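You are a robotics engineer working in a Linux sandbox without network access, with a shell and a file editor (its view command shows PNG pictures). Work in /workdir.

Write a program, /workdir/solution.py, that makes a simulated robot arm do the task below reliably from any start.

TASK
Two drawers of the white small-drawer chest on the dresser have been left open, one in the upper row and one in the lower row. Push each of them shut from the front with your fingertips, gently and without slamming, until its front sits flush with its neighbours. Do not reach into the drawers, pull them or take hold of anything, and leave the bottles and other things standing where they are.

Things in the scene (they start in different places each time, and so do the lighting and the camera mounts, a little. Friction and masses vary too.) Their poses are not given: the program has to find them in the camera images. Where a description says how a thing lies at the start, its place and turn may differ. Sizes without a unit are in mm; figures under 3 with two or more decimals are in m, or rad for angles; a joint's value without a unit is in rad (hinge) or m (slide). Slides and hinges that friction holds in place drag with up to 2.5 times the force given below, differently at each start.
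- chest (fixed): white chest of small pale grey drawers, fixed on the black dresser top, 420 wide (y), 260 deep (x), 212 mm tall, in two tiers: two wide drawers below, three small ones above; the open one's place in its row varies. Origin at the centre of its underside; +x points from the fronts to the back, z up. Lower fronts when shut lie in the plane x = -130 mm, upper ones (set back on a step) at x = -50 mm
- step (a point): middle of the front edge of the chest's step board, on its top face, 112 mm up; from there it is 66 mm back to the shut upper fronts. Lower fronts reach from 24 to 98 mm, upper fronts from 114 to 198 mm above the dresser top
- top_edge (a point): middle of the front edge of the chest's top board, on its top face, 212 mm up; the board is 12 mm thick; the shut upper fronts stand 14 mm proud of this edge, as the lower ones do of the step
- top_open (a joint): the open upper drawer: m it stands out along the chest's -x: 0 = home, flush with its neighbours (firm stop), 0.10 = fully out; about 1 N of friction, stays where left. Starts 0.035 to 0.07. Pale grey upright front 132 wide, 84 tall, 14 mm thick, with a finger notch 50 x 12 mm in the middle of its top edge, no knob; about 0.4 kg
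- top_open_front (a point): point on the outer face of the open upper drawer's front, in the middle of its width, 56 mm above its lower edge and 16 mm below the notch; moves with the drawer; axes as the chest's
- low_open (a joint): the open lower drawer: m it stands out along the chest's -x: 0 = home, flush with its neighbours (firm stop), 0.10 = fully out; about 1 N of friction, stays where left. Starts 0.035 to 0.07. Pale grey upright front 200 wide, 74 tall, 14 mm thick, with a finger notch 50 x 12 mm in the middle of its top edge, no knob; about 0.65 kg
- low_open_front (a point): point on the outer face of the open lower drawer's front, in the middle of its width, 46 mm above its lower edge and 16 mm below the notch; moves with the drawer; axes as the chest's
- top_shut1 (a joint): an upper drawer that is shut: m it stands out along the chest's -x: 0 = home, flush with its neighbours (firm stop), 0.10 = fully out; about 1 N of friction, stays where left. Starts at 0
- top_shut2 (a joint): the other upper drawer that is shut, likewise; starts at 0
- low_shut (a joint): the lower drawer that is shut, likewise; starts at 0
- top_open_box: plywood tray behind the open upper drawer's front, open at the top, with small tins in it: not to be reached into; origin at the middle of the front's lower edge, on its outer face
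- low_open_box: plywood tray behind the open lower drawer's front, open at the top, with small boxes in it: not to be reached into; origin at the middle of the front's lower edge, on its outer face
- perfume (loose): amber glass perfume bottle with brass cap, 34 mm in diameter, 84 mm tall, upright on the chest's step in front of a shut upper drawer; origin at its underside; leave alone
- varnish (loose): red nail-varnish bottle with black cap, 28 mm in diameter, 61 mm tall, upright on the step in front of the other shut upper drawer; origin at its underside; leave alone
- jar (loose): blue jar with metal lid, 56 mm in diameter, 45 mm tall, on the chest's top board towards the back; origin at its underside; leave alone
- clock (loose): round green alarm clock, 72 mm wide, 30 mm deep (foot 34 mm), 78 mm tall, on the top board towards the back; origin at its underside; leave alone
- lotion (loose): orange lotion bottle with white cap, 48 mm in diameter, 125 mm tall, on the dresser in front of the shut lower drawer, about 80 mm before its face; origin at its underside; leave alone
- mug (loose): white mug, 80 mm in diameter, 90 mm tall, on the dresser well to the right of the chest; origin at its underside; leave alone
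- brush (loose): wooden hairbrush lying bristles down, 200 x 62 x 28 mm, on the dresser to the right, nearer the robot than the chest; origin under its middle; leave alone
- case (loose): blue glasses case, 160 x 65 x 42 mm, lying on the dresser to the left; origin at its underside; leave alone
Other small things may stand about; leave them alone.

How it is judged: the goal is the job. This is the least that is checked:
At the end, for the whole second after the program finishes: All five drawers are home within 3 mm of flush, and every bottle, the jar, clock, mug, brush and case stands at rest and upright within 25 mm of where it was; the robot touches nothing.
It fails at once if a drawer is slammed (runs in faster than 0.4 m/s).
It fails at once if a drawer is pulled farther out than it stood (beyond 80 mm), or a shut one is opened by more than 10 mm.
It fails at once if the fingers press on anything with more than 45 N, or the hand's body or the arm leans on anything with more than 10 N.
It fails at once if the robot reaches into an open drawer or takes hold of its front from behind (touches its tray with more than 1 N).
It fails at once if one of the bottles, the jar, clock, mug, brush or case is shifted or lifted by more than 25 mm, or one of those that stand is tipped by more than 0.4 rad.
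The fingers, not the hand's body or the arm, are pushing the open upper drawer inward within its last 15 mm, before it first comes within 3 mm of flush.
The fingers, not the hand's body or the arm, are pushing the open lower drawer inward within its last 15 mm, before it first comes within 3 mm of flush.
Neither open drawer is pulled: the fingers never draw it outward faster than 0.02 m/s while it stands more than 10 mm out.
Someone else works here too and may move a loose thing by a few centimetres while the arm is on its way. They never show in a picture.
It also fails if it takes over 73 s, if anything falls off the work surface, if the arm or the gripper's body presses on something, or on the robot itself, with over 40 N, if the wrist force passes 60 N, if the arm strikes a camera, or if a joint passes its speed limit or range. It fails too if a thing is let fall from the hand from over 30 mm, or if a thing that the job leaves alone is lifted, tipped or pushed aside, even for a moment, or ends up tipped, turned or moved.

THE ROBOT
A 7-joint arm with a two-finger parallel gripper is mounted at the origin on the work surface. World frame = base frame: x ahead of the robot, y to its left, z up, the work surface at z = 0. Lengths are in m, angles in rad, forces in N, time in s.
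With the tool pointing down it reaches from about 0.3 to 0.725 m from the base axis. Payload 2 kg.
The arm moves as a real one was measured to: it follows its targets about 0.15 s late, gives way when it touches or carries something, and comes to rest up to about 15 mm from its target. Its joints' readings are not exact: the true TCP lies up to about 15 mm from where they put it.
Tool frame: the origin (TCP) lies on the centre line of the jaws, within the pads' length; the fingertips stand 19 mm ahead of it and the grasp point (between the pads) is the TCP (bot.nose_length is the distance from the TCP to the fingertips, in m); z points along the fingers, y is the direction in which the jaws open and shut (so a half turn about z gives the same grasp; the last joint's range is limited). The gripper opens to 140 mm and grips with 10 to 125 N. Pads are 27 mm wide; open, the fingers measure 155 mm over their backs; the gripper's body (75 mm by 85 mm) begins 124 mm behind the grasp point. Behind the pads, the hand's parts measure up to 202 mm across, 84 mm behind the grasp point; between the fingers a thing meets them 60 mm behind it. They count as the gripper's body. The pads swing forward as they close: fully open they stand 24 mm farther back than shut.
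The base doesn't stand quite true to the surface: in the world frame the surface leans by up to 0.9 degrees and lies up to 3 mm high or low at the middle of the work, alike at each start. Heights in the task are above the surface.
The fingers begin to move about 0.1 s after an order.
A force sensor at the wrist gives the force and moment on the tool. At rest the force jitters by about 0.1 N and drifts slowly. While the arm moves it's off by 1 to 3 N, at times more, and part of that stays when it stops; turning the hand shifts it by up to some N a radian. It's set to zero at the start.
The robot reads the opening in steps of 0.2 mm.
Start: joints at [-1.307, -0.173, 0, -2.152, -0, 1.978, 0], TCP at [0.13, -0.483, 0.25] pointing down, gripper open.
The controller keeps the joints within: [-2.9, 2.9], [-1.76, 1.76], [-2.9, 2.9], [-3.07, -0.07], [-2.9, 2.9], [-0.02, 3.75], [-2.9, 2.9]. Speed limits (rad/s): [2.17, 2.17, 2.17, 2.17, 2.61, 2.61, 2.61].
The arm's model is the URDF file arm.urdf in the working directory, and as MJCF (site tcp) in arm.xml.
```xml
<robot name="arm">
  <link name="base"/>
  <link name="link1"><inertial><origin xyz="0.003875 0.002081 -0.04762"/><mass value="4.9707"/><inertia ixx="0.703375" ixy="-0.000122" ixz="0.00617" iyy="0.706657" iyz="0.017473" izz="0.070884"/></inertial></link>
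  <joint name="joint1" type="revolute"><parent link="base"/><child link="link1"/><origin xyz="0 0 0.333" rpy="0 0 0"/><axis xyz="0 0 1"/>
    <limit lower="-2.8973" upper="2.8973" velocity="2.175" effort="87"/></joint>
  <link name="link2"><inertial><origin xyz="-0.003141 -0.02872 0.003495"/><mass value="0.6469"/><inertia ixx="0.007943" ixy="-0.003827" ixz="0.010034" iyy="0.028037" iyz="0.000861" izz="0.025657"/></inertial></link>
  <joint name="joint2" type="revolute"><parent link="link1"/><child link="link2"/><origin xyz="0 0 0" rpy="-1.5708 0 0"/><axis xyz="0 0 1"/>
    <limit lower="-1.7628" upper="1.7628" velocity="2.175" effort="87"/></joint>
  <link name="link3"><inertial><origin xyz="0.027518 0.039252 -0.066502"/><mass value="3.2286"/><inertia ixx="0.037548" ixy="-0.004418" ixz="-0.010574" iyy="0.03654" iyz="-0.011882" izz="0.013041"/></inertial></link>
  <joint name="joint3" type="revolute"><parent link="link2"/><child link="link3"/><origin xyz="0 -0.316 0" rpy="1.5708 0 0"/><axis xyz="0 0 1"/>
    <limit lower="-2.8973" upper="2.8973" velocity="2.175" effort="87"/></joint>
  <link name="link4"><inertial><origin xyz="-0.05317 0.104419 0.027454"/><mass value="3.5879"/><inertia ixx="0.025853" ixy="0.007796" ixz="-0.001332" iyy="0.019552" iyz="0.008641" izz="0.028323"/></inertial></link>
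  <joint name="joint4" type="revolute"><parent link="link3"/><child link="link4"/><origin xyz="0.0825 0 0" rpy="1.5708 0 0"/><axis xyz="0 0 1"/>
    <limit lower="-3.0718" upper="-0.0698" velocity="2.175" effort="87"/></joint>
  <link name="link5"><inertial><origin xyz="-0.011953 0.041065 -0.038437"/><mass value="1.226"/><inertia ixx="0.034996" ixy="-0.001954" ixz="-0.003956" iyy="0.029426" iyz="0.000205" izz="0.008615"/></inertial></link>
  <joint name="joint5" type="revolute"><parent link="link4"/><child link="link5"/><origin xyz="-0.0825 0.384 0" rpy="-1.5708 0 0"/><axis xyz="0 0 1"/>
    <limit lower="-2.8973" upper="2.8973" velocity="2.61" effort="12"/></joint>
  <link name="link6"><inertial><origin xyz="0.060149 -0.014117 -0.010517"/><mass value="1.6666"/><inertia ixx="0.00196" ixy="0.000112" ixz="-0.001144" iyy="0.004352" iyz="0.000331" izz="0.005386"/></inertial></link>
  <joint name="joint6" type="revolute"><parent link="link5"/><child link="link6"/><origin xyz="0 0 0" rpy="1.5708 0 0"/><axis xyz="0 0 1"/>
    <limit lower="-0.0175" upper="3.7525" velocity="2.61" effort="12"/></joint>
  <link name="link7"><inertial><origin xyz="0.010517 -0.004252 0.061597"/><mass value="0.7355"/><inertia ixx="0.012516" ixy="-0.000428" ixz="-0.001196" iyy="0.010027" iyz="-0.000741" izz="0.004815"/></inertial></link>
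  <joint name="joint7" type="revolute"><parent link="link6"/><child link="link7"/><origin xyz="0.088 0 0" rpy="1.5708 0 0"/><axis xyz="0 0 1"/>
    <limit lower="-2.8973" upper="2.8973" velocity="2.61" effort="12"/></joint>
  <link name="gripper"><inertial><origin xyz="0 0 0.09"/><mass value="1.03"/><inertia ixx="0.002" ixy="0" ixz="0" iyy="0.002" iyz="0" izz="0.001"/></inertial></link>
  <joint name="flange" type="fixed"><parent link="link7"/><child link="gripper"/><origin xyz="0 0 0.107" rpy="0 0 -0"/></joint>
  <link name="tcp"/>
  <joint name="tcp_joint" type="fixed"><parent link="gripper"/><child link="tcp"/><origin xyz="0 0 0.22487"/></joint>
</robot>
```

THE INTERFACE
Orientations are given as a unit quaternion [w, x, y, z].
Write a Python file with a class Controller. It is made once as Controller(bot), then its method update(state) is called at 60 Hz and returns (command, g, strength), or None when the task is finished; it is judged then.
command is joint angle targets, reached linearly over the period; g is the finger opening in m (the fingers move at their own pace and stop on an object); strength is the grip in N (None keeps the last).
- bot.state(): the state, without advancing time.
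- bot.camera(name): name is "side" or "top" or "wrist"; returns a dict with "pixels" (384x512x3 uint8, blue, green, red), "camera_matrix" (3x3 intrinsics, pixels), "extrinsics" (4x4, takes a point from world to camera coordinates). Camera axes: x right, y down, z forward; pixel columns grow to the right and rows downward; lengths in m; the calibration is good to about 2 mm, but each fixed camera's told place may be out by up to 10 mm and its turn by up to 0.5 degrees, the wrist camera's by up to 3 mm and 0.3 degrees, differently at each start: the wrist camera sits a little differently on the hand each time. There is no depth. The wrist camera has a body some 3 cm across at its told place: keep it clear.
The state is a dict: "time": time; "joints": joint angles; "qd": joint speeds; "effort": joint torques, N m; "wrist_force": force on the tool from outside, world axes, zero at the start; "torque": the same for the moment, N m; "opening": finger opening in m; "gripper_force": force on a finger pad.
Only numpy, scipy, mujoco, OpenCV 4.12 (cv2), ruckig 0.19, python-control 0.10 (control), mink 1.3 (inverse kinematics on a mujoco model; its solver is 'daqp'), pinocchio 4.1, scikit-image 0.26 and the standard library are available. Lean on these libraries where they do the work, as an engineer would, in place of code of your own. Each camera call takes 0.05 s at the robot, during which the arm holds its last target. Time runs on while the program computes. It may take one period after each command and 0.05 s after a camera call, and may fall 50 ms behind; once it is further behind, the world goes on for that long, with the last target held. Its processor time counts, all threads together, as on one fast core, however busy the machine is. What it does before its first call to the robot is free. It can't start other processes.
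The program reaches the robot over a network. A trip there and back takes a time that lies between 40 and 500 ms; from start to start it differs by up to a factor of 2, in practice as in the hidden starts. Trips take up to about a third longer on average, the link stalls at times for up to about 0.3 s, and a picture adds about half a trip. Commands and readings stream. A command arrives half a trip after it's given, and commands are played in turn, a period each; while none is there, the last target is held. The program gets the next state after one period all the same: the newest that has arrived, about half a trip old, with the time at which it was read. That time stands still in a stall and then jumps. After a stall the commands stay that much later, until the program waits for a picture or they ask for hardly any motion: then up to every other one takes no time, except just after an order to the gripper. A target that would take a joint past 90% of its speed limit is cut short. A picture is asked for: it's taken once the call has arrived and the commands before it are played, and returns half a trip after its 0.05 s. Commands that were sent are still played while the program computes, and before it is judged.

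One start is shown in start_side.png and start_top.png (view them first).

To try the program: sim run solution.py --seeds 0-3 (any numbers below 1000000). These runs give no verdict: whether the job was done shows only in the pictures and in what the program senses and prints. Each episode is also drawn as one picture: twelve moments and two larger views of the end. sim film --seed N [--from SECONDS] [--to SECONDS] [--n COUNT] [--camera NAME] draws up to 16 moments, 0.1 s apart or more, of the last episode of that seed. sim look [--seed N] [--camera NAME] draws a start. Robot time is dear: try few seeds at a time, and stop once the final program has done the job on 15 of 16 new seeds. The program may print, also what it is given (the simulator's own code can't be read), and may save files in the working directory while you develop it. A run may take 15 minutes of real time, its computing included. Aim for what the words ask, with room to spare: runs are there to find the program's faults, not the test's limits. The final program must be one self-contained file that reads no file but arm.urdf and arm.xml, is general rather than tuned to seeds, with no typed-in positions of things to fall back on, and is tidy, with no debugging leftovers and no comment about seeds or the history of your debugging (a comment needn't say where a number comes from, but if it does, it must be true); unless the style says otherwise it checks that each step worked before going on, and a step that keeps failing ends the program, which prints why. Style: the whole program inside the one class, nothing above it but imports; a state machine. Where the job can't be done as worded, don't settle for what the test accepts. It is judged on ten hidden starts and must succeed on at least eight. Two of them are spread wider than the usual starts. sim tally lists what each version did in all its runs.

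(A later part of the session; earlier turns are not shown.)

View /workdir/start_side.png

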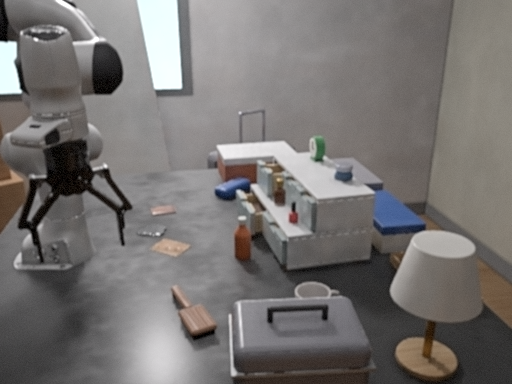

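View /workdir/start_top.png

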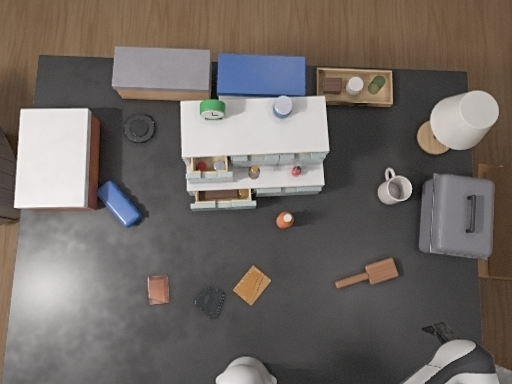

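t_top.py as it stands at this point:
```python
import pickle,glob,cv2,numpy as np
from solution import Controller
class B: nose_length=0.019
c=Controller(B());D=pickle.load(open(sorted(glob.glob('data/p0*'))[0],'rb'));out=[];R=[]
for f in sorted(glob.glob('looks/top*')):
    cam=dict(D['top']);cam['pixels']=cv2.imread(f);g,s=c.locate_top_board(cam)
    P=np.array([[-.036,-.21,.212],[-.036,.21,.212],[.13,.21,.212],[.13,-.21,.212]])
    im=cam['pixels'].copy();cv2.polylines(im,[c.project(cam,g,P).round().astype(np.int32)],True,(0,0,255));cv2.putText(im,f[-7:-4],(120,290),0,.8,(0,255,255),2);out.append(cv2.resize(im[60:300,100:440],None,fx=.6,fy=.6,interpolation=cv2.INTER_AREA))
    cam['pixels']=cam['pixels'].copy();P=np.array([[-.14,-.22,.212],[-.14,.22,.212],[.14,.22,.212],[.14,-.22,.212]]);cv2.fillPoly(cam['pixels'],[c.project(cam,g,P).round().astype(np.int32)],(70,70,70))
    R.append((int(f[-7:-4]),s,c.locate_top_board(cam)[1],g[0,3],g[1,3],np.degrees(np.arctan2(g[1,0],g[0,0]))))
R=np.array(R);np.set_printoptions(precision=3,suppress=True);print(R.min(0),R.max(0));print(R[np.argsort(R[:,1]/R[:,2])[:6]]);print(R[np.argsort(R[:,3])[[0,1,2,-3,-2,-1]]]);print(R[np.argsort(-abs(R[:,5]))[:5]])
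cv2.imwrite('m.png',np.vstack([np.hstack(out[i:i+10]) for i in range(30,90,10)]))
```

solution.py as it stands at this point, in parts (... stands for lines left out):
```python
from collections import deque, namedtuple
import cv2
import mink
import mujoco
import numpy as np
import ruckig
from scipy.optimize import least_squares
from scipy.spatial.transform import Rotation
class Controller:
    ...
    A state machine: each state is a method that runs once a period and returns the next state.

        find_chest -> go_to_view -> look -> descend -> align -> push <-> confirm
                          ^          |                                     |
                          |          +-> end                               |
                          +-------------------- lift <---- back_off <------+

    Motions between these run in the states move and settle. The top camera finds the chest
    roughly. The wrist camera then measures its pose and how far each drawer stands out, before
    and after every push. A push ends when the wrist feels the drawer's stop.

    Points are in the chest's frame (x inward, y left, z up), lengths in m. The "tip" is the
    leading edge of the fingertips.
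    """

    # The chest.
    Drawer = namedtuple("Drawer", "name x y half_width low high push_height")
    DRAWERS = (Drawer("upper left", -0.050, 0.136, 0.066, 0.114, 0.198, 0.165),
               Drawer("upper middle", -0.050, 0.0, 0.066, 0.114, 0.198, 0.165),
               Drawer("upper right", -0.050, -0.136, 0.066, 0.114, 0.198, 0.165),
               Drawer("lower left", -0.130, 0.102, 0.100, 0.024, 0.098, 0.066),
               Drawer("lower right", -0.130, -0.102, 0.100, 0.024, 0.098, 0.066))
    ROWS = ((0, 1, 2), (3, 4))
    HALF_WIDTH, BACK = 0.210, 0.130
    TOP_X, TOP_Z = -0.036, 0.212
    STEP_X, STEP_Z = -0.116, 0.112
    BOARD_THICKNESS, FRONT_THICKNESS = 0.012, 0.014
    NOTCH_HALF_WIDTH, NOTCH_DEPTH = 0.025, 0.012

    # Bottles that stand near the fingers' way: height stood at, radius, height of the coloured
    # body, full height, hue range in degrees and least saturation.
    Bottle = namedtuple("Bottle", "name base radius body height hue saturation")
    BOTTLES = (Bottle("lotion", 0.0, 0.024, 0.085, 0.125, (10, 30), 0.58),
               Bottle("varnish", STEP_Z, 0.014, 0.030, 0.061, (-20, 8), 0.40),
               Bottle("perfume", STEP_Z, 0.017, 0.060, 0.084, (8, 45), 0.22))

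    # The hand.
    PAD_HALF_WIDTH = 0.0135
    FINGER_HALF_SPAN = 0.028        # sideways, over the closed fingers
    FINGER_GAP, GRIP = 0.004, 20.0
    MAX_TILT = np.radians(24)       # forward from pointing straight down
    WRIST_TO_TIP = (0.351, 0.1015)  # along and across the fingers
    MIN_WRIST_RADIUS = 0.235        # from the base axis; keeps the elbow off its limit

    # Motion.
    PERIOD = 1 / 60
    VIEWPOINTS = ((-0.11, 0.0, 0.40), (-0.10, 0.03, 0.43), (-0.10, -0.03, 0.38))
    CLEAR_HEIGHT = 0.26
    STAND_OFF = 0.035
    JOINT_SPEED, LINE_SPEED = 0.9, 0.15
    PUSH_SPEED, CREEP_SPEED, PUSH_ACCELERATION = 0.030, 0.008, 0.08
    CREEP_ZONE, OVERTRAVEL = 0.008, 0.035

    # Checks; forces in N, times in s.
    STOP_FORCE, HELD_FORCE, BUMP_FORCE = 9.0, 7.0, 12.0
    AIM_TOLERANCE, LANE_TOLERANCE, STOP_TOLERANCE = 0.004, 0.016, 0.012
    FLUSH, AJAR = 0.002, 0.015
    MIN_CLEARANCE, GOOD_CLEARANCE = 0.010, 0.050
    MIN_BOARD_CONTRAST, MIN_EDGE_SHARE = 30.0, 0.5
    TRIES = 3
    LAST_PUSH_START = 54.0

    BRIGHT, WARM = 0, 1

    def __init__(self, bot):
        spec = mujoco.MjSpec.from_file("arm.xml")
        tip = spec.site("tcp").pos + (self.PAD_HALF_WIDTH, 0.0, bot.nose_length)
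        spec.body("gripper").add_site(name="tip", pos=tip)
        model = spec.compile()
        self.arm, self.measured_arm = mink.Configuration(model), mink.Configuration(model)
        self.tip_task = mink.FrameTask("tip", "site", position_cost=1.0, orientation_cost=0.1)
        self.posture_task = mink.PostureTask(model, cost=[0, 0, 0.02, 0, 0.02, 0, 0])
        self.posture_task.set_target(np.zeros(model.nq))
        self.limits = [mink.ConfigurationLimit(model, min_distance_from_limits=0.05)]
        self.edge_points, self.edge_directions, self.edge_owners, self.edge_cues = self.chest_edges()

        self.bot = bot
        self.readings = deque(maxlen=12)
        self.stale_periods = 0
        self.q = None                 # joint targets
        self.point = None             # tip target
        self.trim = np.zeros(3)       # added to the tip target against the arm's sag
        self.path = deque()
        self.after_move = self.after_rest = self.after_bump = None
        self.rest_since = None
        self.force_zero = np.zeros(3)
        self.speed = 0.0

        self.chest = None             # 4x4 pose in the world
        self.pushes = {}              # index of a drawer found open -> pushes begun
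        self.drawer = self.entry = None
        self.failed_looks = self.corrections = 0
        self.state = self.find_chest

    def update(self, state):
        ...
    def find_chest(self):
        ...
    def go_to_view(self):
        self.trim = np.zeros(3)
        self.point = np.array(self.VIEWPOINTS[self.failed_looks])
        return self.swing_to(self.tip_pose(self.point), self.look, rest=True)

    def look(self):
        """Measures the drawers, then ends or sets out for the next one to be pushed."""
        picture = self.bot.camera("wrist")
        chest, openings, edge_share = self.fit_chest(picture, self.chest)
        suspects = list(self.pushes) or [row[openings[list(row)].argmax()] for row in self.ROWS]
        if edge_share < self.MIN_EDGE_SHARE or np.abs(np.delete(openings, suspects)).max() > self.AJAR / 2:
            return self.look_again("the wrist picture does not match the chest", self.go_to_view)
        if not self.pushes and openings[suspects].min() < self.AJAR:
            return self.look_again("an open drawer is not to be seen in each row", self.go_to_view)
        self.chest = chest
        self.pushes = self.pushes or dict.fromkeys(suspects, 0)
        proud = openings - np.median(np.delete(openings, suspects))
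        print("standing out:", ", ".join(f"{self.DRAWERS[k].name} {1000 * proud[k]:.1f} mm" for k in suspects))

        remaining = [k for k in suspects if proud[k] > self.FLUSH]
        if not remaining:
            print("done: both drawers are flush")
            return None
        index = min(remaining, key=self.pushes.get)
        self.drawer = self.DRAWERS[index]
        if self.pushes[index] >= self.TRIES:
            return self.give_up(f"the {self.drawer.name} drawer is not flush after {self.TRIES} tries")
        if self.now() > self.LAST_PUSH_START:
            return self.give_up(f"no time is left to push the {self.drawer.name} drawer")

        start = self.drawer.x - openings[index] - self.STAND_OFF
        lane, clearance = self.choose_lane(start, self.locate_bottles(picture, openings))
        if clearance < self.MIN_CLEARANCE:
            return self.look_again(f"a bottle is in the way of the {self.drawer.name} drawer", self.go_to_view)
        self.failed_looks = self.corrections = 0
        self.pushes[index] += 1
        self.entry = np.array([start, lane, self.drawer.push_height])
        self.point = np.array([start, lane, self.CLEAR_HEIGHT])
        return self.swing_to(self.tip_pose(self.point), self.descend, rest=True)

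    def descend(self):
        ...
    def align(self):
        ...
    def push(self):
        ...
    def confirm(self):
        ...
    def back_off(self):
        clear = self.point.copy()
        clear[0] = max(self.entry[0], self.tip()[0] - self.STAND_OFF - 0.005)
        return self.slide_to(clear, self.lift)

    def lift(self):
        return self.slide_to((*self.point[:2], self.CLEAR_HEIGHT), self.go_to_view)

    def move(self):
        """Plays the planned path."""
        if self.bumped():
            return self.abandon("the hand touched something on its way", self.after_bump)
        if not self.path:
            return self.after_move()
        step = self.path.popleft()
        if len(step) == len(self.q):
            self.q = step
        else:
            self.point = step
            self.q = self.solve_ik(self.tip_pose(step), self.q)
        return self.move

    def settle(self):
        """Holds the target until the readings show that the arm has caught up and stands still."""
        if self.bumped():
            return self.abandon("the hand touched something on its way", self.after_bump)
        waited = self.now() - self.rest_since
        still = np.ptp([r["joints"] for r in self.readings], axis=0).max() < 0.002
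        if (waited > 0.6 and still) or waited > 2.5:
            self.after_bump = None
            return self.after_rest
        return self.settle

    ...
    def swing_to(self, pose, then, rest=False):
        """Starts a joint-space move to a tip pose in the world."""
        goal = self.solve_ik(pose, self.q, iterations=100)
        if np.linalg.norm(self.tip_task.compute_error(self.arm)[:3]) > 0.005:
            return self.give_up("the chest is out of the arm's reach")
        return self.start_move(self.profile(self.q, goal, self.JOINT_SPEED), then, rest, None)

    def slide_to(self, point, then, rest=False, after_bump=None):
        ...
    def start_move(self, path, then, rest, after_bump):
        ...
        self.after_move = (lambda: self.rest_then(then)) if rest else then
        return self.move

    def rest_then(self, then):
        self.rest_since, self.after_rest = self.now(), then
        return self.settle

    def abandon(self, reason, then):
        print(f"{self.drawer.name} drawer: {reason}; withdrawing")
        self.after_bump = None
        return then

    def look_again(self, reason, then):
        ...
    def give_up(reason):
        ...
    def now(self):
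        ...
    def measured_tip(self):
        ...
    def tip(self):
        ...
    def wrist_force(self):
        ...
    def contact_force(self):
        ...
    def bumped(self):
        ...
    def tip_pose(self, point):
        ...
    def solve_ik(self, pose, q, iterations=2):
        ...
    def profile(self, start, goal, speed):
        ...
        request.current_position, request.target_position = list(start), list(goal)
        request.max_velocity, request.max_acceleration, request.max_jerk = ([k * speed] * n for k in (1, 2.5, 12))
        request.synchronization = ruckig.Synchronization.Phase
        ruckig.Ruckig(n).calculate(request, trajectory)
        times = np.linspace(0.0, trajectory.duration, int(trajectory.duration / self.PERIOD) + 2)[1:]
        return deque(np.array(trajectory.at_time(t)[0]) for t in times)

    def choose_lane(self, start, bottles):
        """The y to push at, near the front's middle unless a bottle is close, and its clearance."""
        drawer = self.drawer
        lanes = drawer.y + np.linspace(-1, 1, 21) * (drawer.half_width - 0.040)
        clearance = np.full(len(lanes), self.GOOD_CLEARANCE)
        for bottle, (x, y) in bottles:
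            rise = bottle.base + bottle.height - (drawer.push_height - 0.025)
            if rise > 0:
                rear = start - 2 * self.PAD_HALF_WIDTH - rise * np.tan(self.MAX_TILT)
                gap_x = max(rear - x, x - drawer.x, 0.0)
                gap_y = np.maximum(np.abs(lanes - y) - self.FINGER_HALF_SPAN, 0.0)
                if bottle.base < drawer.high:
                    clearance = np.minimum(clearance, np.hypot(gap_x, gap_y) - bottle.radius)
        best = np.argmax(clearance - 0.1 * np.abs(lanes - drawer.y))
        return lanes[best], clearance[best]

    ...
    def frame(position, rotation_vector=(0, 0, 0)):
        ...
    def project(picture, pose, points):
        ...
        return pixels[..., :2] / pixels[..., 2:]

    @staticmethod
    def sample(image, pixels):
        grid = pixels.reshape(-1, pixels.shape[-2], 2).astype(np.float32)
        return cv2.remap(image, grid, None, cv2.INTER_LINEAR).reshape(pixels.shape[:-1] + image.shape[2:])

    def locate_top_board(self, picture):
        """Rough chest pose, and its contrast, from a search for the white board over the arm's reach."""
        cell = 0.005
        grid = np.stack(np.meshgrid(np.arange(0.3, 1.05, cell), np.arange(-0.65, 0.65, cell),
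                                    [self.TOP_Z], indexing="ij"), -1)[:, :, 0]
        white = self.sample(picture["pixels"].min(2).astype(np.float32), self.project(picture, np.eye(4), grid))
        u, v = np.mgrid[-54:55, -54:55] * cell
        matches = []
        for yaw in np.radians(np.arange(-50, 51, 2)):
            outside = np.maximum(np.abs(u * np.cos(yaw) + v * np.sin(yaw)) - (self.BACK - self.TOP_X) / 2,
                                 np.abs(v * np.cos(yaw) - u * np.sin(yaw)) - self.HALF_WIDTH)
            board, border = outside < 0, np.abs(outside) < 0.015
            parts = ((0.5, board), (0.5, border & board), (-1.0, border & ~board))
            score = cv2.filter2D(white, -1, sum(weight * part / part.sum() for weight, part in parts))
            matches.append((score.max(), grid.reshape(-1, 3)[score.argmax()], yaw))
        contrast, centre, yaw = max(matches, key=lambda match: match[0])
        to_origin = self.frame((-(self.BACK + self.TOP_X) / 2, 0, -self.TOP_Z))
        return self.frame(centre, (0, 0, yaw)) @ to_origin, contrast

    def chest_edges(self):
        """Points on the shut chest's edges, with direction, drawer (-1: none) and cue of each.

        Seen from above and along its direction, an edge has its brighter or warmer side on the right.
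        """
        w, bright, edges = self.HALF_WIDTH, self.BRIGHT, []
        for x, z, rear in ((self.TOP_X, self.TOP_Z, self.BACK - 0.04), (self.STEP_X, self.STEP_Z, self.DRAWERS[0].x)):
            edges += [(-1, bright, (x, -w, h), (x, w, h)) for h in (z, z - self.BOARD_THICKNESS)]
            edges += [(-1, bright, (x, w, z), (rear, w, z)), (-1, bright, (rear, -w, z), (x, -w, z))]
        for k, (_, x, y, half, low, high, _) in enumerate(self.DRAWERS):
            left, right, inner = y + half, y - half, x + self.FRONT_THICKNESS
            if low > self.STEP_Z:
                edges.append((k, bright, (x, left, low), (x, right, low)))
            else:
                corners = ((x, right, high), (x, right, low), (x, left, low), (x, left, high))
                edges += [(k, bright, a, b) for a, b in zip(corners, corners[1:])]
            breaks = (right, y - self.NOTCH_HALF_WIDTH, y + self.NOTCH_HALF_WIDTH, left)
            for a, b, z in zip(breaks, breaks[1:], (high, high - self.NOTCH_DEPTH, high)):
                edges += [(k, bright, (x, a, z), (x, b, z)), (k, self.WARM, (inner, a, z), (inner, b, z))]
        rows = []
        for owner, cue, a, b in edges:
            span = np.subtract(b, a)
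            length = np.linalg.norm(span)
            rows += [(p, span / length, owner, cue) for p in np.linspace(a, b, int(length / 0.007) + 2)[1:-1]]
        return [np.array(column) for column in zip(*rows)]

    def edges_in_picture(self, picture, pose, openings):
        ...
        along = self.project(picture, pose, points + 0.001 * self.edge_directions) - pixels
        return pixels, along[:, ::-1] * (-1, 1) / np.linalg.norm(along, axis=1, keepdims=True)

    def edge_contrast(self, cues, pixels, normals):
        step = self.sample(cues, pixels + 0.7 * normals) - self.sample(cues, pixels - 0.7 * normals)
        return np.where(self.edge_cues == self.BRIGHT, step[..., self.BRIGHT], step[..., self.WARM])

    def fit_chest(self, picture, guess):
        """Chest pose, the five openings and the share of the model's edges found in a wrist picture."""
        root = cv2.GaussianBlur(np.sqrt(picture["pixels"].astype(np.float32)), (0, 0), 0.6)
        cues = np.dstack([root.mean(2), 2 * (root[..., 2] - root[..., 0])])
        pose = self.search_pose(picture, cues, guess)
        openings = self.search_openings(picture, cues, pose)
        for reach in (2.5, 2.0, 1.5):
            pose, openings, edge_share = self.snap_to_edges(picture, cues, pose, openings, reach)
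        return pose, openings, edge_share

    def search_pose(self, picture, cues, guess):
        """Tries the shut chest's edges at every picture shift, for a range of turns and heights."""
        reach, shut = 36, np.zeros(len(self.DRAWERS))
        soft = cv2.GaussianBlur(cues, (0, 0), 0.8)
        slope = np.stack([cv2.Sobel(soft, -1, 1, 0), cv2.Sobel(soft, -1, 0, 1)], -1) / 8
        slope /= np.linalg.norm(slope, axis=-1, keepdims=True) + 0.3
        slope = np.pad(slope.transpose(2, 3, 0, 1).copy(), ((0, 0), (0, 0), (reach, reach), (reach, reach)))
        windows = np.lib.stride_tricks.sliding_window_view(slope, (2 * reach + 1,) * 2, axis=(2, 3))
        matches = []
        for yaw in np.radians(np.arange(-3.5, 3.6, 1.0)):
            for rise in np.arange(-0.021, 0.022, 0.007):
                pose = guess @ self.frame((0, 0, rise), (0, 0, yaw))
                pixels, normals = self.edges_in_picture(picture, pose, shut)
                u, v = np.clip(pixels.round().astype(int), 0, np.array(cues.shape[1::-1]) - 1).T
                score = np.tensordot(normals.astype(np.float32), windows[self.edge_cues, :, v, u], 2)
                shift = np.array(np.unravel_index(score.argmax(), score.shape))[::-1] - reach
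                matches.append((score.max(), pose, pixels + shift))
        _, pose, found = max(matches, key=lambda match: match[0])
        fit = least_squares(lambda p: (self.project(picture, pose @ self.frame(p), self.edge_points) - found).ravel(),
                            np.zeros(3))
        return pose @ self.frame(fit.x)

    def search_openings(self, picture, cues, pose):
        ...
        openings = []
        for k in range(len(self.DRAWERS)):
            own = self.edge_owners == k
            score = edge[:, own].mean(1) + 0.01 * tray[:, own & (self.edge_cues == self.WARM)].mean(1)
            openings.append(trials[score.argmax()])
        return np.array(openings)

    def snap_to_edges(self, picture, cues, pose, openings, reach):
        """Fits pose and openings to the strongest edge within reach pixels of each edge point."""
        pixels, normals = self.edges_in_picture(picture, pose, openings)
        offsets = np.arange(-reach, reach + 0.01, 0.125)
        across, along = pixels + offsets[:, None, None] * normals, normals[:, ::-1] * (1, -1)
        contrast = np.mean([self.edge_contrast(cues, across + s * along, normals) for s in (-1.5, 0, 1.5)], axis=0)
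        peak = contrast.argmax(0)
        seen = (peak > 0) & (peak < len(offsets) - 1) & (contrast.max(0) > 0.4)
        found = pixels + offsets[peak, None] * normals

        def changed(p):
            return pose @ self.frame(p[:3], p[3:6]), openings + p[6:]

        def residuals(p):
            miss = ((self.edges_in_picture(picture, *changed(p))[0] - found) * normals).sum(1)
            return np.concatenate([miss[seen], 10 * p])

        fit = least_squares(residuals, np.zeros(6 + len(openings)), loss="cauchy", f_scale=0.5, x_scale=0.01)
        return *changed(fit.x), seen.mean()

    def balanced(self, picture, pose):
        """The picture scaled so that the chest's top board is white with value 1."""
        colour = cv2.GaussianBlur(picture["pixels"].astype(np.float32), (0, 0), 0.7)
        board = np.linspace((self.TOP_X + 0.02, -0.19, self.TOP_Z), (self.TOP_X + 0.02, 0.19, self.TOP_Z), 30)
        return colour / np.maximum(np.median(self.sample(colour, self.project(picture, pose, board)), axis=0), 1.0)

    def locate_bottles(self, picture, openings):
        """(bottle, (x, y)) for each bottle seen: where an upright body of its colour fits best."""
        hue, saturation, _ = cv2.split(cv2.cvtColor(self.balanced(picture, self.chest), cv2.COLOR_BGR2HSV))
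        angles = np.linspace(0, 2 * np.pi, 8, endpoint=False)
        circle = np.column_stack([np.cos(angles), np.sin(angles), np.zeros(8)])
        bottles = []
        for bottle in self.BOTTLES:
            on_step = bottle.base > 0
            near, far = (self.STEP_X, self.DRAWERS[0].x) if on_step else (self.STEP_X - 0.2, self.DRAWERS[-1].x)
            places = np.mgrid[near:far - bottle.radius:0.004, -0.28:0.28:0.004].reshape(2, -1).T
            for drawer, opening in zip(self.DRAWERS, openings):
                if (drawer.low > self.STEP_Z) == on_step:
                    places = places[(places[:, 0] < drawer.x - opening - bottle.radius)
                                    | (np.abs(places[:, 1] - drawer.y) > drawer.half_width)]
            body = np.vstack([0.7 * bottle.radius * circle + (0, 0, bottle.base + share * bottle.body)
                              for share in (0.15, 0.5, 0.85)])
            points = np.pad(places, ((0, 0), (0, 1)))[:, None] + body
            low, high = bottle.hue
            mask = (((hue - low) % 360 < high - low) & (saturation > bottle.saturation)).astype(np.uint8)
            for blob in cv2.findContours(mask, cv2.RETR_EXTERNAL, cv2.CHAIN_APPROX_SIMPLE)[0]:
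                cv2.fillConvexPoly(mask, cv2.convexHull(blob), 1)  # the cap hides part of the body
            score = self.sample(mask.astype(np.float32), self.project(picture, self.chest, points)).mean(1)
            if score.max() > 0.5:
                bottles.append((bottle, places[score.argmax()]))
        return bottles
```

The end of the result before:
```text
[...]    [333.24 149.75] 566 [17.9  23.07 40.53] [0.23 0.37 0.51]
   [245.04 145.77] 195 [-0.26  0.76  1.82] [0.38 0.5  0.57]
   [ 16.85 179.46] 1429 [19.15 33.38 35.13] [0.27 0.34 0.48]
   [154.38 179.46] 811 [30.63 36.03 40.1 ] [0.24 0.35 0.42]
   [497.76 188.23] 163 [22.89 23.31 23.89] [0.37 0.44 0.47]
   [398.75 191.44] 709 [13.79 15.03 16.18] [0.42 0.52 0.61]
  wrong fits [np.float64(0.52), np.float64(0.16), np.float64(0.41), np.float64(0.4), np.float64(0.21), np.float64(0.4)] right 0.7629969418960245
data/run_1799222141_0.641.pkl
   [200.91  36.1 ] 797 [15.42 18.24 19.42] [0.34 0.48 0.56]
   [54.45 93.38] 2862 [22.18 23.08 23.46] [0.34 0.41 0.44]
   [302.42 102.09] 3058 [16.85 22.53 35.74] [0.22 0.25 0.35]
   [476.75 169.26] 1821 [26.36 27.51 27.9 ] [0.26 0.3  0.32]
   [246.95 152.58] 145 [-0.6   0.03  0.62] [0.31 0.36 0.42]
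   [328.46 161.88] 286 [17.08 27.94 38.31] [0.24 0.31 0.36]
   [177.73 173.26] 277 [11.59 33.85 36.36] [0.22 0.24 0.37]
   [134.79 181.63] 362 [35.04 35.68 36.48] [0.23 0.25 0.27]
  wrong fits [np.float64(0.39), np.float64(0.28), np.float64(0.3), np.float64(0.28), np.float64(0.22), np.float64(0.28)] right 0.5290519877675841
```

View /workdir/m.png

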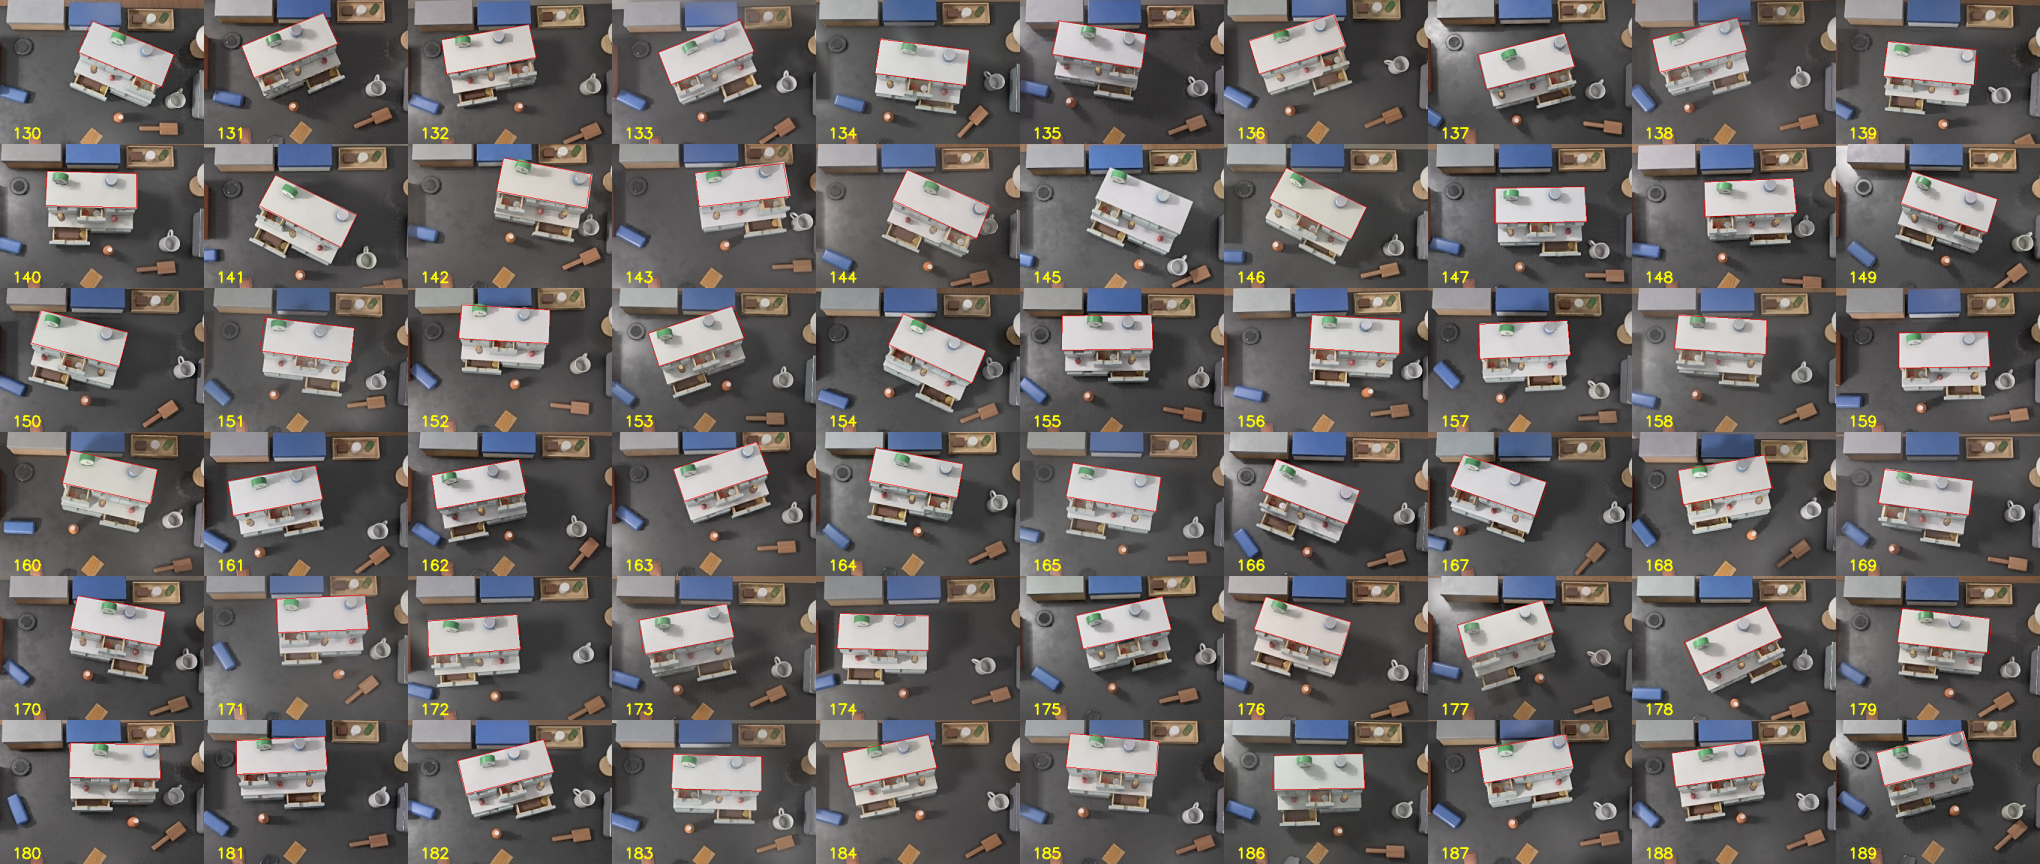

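```bash
cd /workdir; python - <<'E'
s=open('solution.py').read()
def rep(a,b):
    global s
    assert s.count(a)==1,a
    s=s.replace(a,b)
def between(a,b,new):
    global s
    i=s.index(a);j=s.index(b,i) if b else len(s);s=s[:i]+new+s[j:]
s=s.replace("0.198, 0.165)","0.198, 0.163)")
between("    # Bottles that stand","    # The hand.",'''    # Things that stand near the fingers' way: height stood at, radius, height of the coloured body,
    # full height, and the bounds of its colour (hue in degrees, saturation, value; chest white is 1).
    Thing = namedtuple("Thing", "name base radius body height lower upper")
    THINGS = (Thing("lotion", 0.0, 0.024, 0.085, 0.125, (8, 0.30, 0.1), (28, 1.0, 9.0)),
              Thing("mug", 0.0, 0.040, 0.090, 0.090, (-90, 0.0, 0.55), (270, 0.2, 9.0)),
              Thing("varnish", STEP_Z, 0.014, 0.030, 0.061, (-20, 0.20, 0.1), (8, 1.0, 9.0)),
              Thing("perfume", STEP_Z, 0.017, 0.060, 0.084, (10, 0.16, 0.1), (45, 1.0, 9.0)))

''')
rep("((-0.11, 0.0, 0.40), (-0.10, 0.03, 0.43), (-0.10, -0.03, 0.38))","((-0.12, 0.0, 0.41), (-0.11, 0.03, 0.43), (-0.10, -0.03, 0.38))")
rep("0.008, 0.035\n","0.008, 0.045\n")
rep("0.004, 0.016, 0.012","0.004, 0.014, 0.016")
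rep("FLUSH, AJAR = 0.002, 0.015","FLUSH, AJAR = 0.002, 0.010")
rep("MIN_EDGE_SHARE = 30.0, 0.5","MIN_EDGE_SHARE = 20.0, 0.4")
rep("LAST_PUSH_START = 54.0","LAST_PUSH_START = 50.0")
rep("        self.trim = np.zeros(3)       # added to the tip target against the arm's sag\n","")
rep("        self.trim = np.zeros(3)\n","")
rep("Motions between these run in the states move and settle.","Motions between these run in swing, slide and settle.")
between("        picture = self.bot.camera(\"wrist\")","        index = min(remaining",'''        picture = self.bot.camera("wrist")
        chest, openings, edge_share = self.fit_chest(picture, self.chest, list(self.pushes))
        found_open = list(self.pushes) or list(np.flatnonzero(openings > self.AJAR))
        if edge_share < self.MIN_EDGE_SHARE or np.delete(openings, found_open).max() > self.AJAR:
            return self.look_again("the wrist picture does not match the chest", self.go_to_view)
        if [self.DRAWERS[k].low > self.STEP_Z for k in found_open] != [True, False]:
            return self.look_again("the chest does not show one open drawer in each row", self.go_to_view)
        self.chest = chest
        self.pushes = self.pushes or dict.fromkeys(found_open, 0)
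        print("standing out:", ", ".join(f"{self.DRAWERS[k].name} {1000 * openings[k]:.1f} mm" for k in found_open))

        remaining = [k for k in found_open if openings[k] > self.FLUSH]
        if not remaining:
            print("done: both drawers are flush")
            return None
''')
rep("    ROWS = ((0, 1, 2), (3, 4))\n","")
rep("self.locate_bottles(picture, openings))","self.locate_things(picture, openings))")
rep("a bottle is in the way","something stands in the way")
between("    def move(self):","    def settle(self):",'''    def swing(self):
        """Plays a path of joint targets."""
        if not self.path:
            return self.arrive()
        self.q = self.path.popleft()
        return self.swing

    def slide(self):
        """Plays a path of tip targets."""
        if self.bumped():
            return self.abandon("the hand touched something on its way", self.after_bump)
        if not self.path:
            return self.arrive()
        self.point = self.path.popleft()
        self.q = self.solve_ik(self.tip_pose(self.point), self.q)
        return self.slide

''')
rep("            return self.after_rest\n","            return self.after_move\n")
between("        return self.start_move(self.profile(self.q","    def abandon",'''        self.path = self.profile(self.q, goal, self.JOINT_SPEED)
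        self.after_move, self.rest_after_move, self.after_bump = then, rest, None
        return self.swing

    def slide_to(self, point, then, rest=False, after_bump=None):
        """Starts a straight move of the tip; given after_bump, a touch ends it and leads there."""
        self.path = self.profile(self.point, point, self.LINE_SPEED)
        self.after_move, self.rest_after_move, self.after_bump = then, rest, after_bump
        return self.slide

    def arrive(self):
        return self.rest_then(self.after_move) if self.rest_after_move else self.after_move

    def rest_then(self, then):
        self.rest_since, self.after_move = self.now(), then
        return self.settle

''')
rep("        self.after_move = self.after_rest = self.after_bump = None\n","        self.after_move = self.after_bump = None\n        self.rest_after_move = False\n")
between("    def choose_lane","        best = np.argmax(clearance",'''    def choose_lane(self, start, things):
        """The y to push at, the front's middle unless a thing stands close, and its clearance."""
        drawer = self.drawer
        lanes = drawer.y + np.linspace(-1, 1, 21) * (drawer.half_width - 0.040)
        clearance = np.full(len(lanes), self.GOOD_CLEARANCE)
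        for thing, (x, y) in things:
            rise = thing.base + thing.height - (drawer.push_height - 2 * self.PAD_HALF_WIDTH)
            if rise > 0 and thing.base < drawer.high:
                rear = start - 2 * self.PAD_HALF_WIDTH - rise * np.tan(self.MAX_TILT)
                gap_x = max(rear - x, x - drawer.x, 0.0)
                gap_y = np.maximum(np.abs(lanes - y) - self.FINGER_HALF_SPAN, 0.0)
                clearance = np.minimum(clearance, np.hypot(gap_x, gap_y) - thing.radius)
''')
between("    def locate_top_board","    def chest_edges",'''    def locate_top_board(self, picture):
        """Rough chest pose, and its contrast, from a search for the white board over the arm's reach.

        The board must be brighter than what lies beside each of its ends and behind each half.
        """
        cell, band = 0.005, 0.015
        grid = np.stack(np.meshgrid(np.arange(0.25, 1.1, cell), np.arange(-0.7, 0.7, cell),
                                    [self.TOP_Z], indexing="ij"), -1)[:, :, 0]
        white = self.sample(picture["pixels"].min(2).astype(np.float32), self.project(picture, np.eye(4), grid))
        u, v = np.mgrid[-54:55, -54:55] * cell
        matches = []
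        for yaw in np.radians(np.arange(-50, 51, 2)):
            x, y = u * np.cos(yaw) + v * np.sin(yaw), v * np.cos(yaw) - u * np.sin(yaw)
            past_side, past_end = np.abs(x) - (self.BACK - self.TOP_X) / 2, np.abs(y) - self.HALF_WIDTH
            outside = np.maximum(past_side, past_end)
            contrasts = []
            for half in (y < 0, y > 0):
                for stretch in (past_end > past_side, (past_end < past_side) & (x > 0)):
                    border = half & stretch & (np.abs(outside) < band)
                    inner, outer = border & (outside < 0), border & (outside > 0)
                    kernel = inner / inner.sum() - outer / outer.sum()
                    contrasts.append(cv2.filter2D(white, -1, kernel, borderType=cv2.BORDER_CONSTANT))
            score = np.sqrt(np.maximum(contrasts, 0)).mean(0) ** 2
            matches.append((score.max(), grid.reshape(-1, 3)[score.argmax()], yaw))
        contrast, centre, yaw = max(matches, key=lambda match: match[0])
        to_origin = self.frame((-(self.BACK + self.TOP_X) / 2, 0, -self.TOP_Z))
        return self.frame(centre, (0, 0, yaw)) @ to_origin, contrast

''')
between("    def fit_chest","    def search_pose",'''    def fit_chest(self, picture, guess, pushed):
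        """Chest pose, the five openings and the share of the model's edges found in a wrist picture.

        Drawers that look shut and are not among those pushed are held at 0: they define flush.
        """
        root = cv2.GaussianBlur(np.sqrt(picture["pixels"].astype(np.float32)), (0, 0), 0.6)
        cues = np.dstack([root.mean(2), 2 * (root[..., 2] - root[..., 0])])
        pose = self.search_pose(picture, cues, guess)
        openings = self.search_openings(picture, cues, pose)
        free = openings > self.AJAR
        free[pushed] = True
        openings[~free] = 0.0
        for reach in (2.5, 2.0, 1.5):
            pose, openings, edge_share = self.snap_to_edges(picture, cues, pose, openings, free, reach)
        return pose, openings, edge_share

''')
rep("pose, openings, reach):\n        \"\"\"Fits pose and openings","pose, openings, free, reach):\n        \"\"\"Fits pose and free openings")
rep("openings + p[6:]","openings + free * p[6:]")
rep("contrast.max(0) > 0.4","contrast.max(0) > 0.3")
between("    def locate_bottles",None,'''    def locate_things(self, picture, openings):
        """(thing, (x, y)) for each thing seen: where its colour fills an upright body but not a ring round it."""
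        hsv = cv2.cvtColor(self.balanced(picture, self.chest), cv2.COLOR_BGR2HSV)
        hsv[..., 0] = (hsv[..., 0] + 90) % 360 - 90
        chest_outline = cv2.convexHull(self.edges_in_picture(picture, self.chest, openings)[0].astype(np.int32))
        angles = np.linspace(0, 2 * np.pi, 12, endpoint=False)
        circle = np.column_stack([np.cos(angles), np.sin(angles), np.zeros_like(angles)])
        things = []
        for thing in self.THINGS:
            on_step = thing.base > 0
            near, far = (self.STEP_X, self.DRAWERS[0].x) if on_step else (self.STEP_X - 0.2, self.DRAWERS[-1].x)
            places = np.mgrid[near:far - thing.radius:0.004, -0.3:0.3:0.004].reshape(2, -1).T
            for drawer, opening in zip(self.DRAWERS, openings):
                if (drawer.low > self.STEP_Z) == on_step:
                    places = places[(places[:, 0] < drawer.x - opening - thing.radius)
                                    | (np.abs(places[:, 1] - drawer.y) > drawer.half_width)]

            mask = ((hsv >= thing.lower) & (hsv <= thing.upper)).all(2).astype(np.uint8)
            if not on_step:
                cv2.fillConvexPoly(mask, chest_outline, 0)
            mask = cv2.morphologyEx(mask, cv2.MORPH_OPEN, np.ones((3, 3)))
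            for blob in cv2.findContours(mask, cv2.RETR_EXTERNAL, cv2.CHAIN_APPROX_SIMPLE)[0]:
                cv2.fillConvexPoly(mask, cv2.convexHull(blob), 1)  # a cap hides part of the body

            score = 0.0
            for weight, size, level in ((1 / 3, 0.7, 0.15), (1 / 3, 0.7, 0.5), (1 / 3, 0.7, 0.85), (-1, 1.7, 0.5)):
                ring = size * thing.radius * circle + (0, 0, thing.base + level * thing.body)
                pixels = self.project(picture, self.chest, np.pad(places, ((0, 0), (0, 1)))[:, None] + ring)
                score += weight * self.sample(mask.astype(np.float32), pixels).mean(1)
            if score.max() > 0.55:
                things.append((thing, places[score.argmax()]))
        return things
''')
open('solution.py','w').write(s)
E
cat > ev.py <<'E'
import pickle,glob,cv2,numpy as np,time,sys
from scipy.spatial.transform import Rotation
from solution import Controller
class B: nose_length=0.019
c=Controller(B());np.set_printoptions(precision=1,suppress=True,linewidth=190);ims=[]
for f in sorted(glob.glob(sys.argv[1])):
    P,L=pickle.load(open(f,'rb'));print(f);pushed=[]
    for n,pic,g in P:
        if n!='wrist':continue
        pose,o,q=c.fit_chest(pic,g,pushed);D=np.linalg.inv(g)@pose;c.chest=pose;pushed=pushed or list(np.flatnonzero(o>.01))
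        print('  ',D[:3,3]*1000,np.degrees(Rotation.from_matrix(D[:3,:3]).as_rotvec()),o*1000,round(q,2),' '.join(x.name[0]+str(p*1000) for x,p in c.locate_things(pic,o)))
    print('   stops',*[np.round(1000*(lambda T:T[:3,3]-[d[1],d[2],d[6]])((c.readings.append(st),np.linalg.inv(ch)@c.measured_tip())[1]),1) for n,st,q,pt,ch,f0,d in L if n=='confirm'])
E
python ev.py 'data/run*'; time python t_top.py
```

View /workdir/m.png

```text
data/run_1799222009_0.678.pkl
   [ 24.7 -24.    9.8] [-0.7 -1.5  0.2] [ 0.  66.1  0.  51.8  0. ] 0.75 l[-228. -100.] v[ -72. -152.] p[-72. 128.]
   [-1.6 -0.9 -0.4] [-0.1  0.1 -0. ] [ 0.   2.5  0.  51.5  0. ] 0.74 l[-224. -104.] v[ -72. -148.] p[-76. 128.]
   [-0.8  0.2  0.1] [0.1 0.1 0.1] [ 0.   1.6  0.  -0.3  0. ] 0.67 l[-224. -100.] v[ -72. -148.] p[-72. 128.]
   stops [-5.6 -2.8  0.4] [-5.4  0.9  0.9]
data/run_1799222064_0.577.pkl
   [12.9 -6.2  3.9] [-1.1 -1.   0.4] [ 0.  62.8  0.   0.  35.4] 0.81 l[-220.  140.] m[-260.  296.] v[ -72. -140.] p[-68. 144.]
   [-0.1 -0.3  0.1] [-0.  0.  0.] [ 0.  -0.1  0.   0.  35.4] 0.8 l[-220.  140.] v[ -72. -140.] p[-68. 144.]
   [-0.7  0.   0.1] [-0.2  0.1 -0.1] [ 0.  -0.1  0.   0.   0. ] 0.8 l[-220.  136.] v[ -72. -140.] p[-68. 144.]
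   stops [ 4.9 -1.8 -4. ] [2.5 3.2 2.2]
data/run_1799222103_0.634.pkl
   [  0.5 -27.    3.5] [-1.6 -0.5  0.9] [ 0.   0.  36.6 55.8  0. ] 0.8 l[-236.  -92.] v[-72.   8.] p[-76. 152.]
   [-0.3 -0.4 -0.7] [-0.  -0.1 -0. ] [ 0.   0.   0.6 55.9  0. ] 0.78 l[-232.  -92.] v[-72.   8.] p[-72. 144.]
   [-0.2 -0.  -0. ] [-0.4  0.  -0.2] [0.  0.  1.1 0.1 0. ] 0.81 l[-236.  -92.] v[-72.   8.] p[-72. 144.]
   stops [3.4 3.4 1.4] [9.5 0.9 1.5]
data/run_1799222141_0.641.pkl
   [ 19.4 -11.    6.2] [-0.7 -1.1  0.6] [ 0.   0.  51.5 63.2  0. ] 0.65 l[-244.  -72.] v[-72.   4.] p[-72. 136.]
   [-1.8 -0.9 -0.3] [-0.5  0.3 -0.1] [ 0.   0.   2.8 63.2  0. ] 0.64 l[-228.  -72.] v[-72.   4.] p[-68. 140.]
   [-0.7 -0.8 -0. ] [-0.5 -0.  -0.5] [0.  0.  2.3 1.5 0. ] 0.65 l[-228.  -72.] v[-72.   4.] p[-72. 136.]
   [ 1.  -1.5  0.7] [-0.5  0.  -0.6] [0.  0.  2.4 1.7 0. ] 0.6 l[-196. -300.] v[-72.   4.] p[-68. 136.]
   [-2.  -0.8 -1.1] [-0.5  0.  -0.3] [0.  0.  2.5 1.3 0. ] 0.67 l[-236.  -80.] v[-72.   4.] p[-72. 140.]
   stops [-8.  -3.4  0.7] [-6.3 -2.4 -1.5]
[100.     78.055  39.681   0.563  -0.236 -30.   ] [189.    140.524 112.362   0.973   0.49   34.   ]
[[111.    112.367 109.457   0.973   0.485   0.   ]
 [122.     80.791  78.555   0.618   0.037   4.   ]
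 [110.    109.064 104.16    0.675  -0.138  16.   ]
 [117.    110.636 105.6     0.669  -0.09   12.   ]
 [151.     96.771  91.083   0.973   0.485   0.   ]
 [163.    104.888  96.488   0.71   -0.1    18.   ]]
[[121.     94.782  42.692   0.563  -0.075   0.   ]
 [120.    112.635  46.86    0.574   0.071 -14.   ]
 [141.    124.533 112.362   0.584  -0.038 -28.   ]
 [100.    102.587  92.243   0.973   0.49    0.   ]
 [168.    127.607 105.713   0.973   0.485   0.   ]
 [183.    117.322  93.332   0.973   0.485   0.   ]]
[[116.     90.993  52.95    0.646   0.174  34.   ]
 [129.    112.28   78.694   0.629  -0.236 -30.   ]
 [141.    124.533 112.362   0.584  -0.038 -28.   ]
 [146.     97.456  86.627   0.619   0.007 -28.   ]
 [154.    107.02   50.45    0.613  -0.119 -26.   ]]

real	1m36.801s
user	1m36.911s
sys	0m0.135s
```

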